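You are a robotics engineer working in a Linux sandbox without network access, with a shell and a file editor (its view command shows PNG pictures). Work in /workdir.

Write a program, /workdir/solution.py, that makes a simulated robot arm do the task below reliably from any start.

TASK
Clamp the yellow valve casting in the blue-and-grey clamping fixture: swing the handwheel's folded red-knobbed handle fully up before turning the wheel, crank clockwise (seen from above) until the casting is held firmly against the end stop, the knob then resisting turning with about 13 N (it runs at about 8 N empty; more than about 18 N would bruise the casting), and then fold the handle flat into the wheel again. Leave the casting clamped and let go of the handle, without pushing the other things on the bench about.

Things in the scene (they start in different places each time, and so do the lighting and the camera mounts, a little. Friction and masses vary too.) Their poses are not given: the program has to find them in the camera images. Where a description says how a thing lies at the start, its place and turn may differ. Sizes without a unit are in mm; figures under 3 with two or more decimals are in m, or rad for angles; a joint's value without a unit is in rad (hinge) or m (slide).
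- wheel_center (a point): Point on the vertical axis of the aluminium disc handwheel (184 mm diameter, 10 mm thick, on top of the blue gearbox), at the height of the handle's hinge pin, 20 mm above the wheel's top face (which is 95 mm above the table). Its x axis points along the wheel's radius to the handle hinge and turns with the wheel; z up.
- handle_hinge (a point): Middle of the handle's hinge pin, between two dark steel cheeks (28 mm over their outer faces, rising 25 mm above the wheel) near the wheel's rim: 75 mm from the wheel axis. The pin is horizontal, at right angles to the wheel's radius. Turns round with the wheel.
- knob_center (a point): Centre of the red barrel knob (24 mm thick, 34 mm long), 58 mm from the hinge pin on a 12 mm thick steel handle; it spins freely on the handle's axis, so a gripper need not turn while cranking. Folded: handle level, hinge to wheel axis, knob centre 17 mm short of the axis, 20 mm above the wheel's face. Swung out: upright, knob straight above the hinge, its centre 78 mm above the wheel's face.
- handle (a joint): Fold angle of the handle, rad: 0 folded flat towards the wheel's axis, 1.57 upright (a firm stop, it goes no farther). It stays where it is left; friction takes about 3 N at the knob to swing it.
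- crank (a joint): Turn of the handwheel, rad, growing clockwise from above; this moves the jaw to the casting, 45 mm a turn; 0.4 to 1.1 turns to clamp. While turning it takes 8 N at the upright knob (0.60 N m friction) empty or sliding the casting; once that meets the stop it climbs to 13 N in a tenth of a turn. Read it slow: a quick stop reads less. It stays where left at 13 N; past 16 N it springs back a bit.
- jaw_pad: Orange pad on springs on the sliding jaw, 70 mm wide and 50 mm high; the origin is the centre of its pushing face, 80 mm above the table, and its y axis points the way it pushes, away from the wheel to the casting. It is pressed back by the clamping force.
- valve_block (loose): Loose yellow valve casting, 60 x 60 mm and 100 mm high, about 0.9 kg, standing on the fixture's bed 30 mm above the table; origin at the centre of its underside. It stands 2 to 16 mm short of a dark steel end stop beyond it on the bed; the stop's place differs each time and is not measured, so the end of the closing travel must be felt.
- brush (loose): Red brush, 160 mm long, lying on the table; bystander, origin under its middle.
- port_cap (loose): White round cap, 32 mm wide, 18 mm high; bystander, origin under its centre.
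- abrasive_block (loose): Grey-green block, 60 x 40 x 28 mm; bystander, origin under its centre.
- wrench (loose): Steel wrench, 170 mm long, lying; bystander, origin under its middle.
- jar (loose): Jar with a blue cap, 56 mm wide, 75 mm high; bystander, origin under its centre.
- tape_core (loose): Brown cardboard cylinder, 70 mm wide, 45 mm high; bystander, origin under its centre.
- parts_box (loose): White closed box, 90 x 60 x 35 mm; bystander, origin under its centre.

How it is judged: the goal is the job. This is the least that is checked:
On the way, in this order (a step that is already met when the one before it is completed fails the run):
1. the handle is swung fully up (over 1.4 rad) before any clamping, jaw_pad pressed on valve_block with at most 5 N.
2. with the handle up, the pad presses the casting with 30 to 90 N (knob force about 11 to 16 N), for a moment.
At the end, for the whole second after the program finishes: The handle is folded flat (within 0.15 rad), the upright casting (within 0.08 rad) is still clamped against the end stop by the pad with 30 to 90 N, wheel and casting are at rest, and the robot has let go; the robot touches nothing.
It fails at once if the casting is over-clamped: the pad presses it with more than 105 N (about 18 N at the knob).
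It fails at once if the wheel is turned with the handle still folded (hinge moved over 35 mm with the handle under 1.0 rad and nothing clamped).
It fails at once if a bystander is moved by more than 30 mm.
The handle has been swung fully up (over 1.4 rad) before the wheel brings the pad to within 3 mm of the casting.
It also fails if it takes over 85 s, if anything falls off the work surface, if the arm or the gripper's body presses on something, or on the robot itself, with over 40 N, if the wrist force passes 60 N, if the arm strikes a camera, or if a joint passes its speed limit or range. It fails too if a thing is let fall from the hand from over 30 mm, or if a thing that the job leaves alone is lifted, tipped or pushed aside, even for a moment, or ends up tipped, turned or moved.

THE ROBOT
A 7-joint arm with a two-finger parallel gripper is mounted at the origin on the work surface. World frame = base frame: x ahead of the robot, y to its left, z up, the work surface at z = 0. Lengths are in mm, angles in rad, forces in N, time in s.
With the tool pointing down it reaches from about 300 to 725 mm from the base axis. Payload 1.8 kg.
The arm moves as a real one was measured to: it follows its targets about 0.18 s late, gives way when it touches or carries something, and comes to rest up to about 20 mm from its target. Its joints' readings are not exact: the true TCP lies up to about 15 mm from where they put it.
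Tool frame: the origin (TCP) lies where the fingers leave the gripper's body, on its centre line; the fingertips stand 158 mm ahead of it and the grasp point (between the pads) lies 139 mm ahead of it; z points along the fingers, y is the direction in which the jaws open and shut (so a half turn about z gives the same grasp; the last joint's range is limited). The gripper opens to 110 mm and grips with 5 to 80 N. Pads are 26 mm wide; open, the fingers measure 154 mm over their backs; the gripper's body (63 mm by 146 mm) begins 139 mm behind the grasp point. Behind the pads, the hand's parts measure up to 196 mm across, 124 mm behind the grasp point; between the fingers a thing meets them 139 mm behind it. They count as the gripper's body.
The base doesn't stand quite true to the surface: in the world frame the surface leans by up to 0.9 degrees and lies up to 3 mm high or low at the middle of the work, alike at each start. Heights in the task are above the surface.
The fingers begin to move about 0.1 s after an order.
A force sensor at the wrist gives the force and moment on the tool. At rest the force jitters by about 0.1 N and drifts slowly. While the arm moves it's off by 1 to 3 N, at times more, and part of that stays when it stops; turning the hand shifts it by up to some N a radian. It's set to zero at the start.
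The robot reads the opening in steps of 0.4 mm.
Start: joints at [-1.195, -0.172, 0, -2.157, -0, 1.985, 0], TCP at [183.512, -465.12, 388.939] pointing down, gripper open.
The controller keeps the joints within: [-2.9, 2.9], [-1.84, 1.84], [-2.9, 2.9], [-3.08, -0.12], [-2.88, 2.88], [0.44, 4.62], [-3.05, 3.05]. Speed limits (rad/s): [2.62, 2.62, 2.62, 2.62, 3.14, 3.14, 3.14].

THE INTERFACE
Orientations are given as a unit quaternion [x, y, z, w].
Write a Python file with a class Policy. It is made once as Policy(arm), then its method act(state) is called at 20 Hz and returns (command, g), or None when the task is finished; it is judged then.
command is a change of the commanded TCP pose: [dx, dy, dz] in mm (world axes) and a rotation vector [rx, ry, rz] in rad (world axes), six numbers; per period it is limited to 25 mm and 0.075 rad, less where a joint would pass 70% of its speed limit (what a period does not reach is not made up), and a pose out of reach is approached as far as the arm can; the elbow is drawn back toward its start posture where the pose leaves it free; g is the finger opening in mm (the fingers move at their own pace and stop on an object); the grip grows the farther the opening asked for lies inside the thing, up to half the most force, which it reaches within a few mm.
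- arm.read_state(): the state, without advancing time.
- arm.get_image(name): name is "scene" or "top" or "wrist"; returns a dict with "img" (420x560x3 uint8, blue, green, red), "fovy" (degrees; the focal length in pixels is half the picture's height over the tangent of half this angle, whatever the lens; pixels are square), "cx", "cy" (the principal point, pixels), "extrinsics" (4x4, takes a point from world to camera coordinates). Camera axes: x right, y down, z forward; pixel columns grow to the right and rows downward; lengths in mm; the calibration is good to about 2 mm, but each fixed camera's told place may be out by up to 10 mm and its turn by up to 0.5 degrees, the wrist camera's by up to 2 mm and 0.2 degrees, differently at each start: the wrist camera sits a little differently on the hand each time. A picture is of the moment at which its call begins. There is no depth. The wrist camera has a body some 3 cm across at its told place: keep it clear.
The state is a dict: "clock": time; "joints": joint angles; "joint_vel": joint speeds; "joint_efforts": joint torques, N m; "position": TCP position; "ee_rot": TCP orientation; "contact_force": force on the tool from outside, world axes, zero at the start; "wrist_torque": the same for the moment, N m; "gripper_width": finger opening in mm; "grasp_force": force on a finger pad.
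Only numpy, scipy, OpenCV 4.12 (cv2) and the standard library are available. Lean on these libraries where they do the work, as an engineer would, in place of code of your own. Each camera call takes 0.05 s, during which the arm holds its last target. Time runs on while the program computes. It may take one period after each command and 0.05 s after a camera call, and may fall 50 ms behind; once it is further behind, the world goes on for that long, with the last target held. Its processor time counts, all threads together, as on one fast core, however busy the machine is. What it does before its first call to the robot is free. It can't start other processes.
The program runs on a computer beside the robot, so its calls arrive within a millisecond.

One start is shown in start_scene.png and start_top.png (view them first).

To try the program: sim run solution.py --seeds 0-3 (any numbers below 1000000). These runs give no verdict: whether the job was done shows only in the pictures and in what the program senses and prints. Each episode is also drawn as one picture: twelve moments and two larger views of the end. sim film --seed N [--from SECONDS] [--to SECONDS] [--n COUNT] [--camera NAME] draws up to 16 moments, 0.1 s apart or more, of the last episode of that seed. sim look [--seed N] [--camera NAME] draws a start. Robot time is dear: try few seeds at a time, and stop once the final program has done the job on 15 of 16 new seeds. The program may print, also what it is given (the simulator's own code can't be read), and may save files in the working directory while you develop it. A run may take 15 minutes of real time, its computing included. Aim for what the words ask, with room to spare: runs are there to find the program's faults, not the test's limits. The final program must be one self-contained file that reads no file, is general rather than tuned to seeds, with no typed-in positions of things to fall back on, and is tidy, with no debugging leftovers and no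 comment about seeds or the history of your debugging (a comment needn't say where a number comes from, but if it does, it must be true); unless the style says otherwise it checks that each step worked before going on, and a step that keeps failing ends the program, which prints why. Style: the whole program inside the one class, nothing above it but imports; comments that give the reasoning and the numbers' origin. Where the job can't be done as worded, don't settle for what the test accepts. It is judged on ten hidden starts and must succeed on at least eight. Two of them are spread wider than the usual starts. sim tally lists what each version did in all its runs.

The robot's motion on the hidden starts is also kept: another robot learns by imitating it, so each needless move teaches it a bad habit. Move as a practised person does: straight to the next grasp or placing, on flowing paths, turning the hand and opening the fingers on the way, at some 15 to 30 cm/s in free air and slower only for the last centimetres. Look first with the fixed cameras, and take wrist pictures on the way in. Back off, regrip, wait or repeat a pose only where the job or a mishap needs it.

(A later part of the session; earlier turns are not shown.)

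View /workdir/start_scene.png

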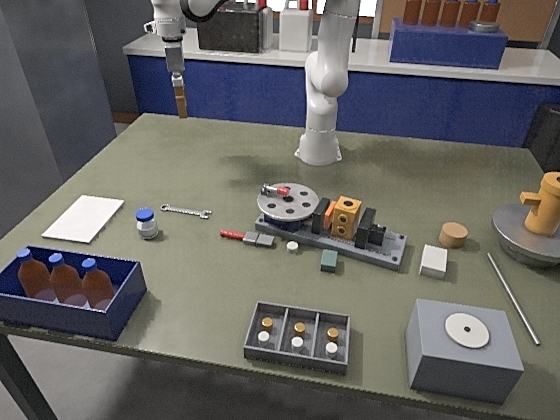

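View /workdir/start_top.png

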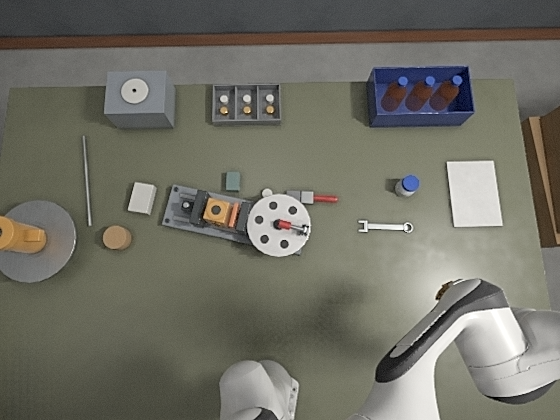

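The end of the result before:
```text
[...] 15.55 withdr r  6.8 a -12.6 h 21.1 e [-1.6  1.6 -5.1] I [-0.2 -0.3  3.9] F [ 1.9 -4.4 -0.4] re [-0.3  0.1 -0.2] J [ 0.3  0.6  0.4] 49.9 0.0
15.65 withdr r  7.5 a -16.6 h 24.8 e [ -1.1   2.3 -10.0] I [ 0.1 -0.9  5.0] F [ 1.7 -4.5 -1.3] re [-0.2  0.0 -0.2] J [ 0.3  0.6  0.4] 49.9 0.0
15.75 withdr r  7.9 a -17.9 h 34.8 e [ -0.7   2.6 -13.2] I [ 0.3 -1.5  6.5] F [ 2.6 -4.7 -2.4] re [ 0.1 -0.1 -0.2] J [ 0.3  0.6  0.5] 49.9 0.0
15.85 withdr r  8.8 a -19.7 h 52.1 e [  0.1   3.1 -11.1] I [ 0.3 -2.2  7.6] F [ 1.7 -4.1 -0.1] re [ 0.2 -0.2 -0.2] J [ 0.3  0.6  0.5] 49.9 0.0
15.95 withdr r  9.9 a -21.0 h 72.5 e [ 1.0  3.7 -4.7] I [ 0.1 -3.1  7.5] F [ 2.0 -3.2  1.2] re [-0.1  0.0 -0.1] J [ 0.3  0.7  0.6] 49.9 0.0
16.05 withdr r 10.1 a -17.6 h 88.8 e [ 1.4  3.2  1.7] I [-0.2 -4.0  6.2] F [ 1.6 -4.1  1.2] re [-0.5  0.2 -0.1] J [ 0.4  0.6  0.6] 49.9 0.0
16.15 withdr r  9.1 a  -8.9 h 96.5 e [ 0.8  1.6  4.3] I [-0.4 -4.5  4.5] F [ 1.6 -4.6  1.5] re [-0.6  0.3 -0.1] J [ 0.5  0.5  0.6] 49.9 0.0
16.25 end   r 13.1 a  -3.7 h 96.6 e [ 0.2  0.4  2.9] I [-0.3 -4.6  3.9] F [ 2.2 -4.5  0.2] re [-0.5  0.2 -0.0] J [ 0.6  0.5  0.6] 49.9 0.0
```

View /workdir/pics/film_11_1.png

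View /workdir/pics/t.png

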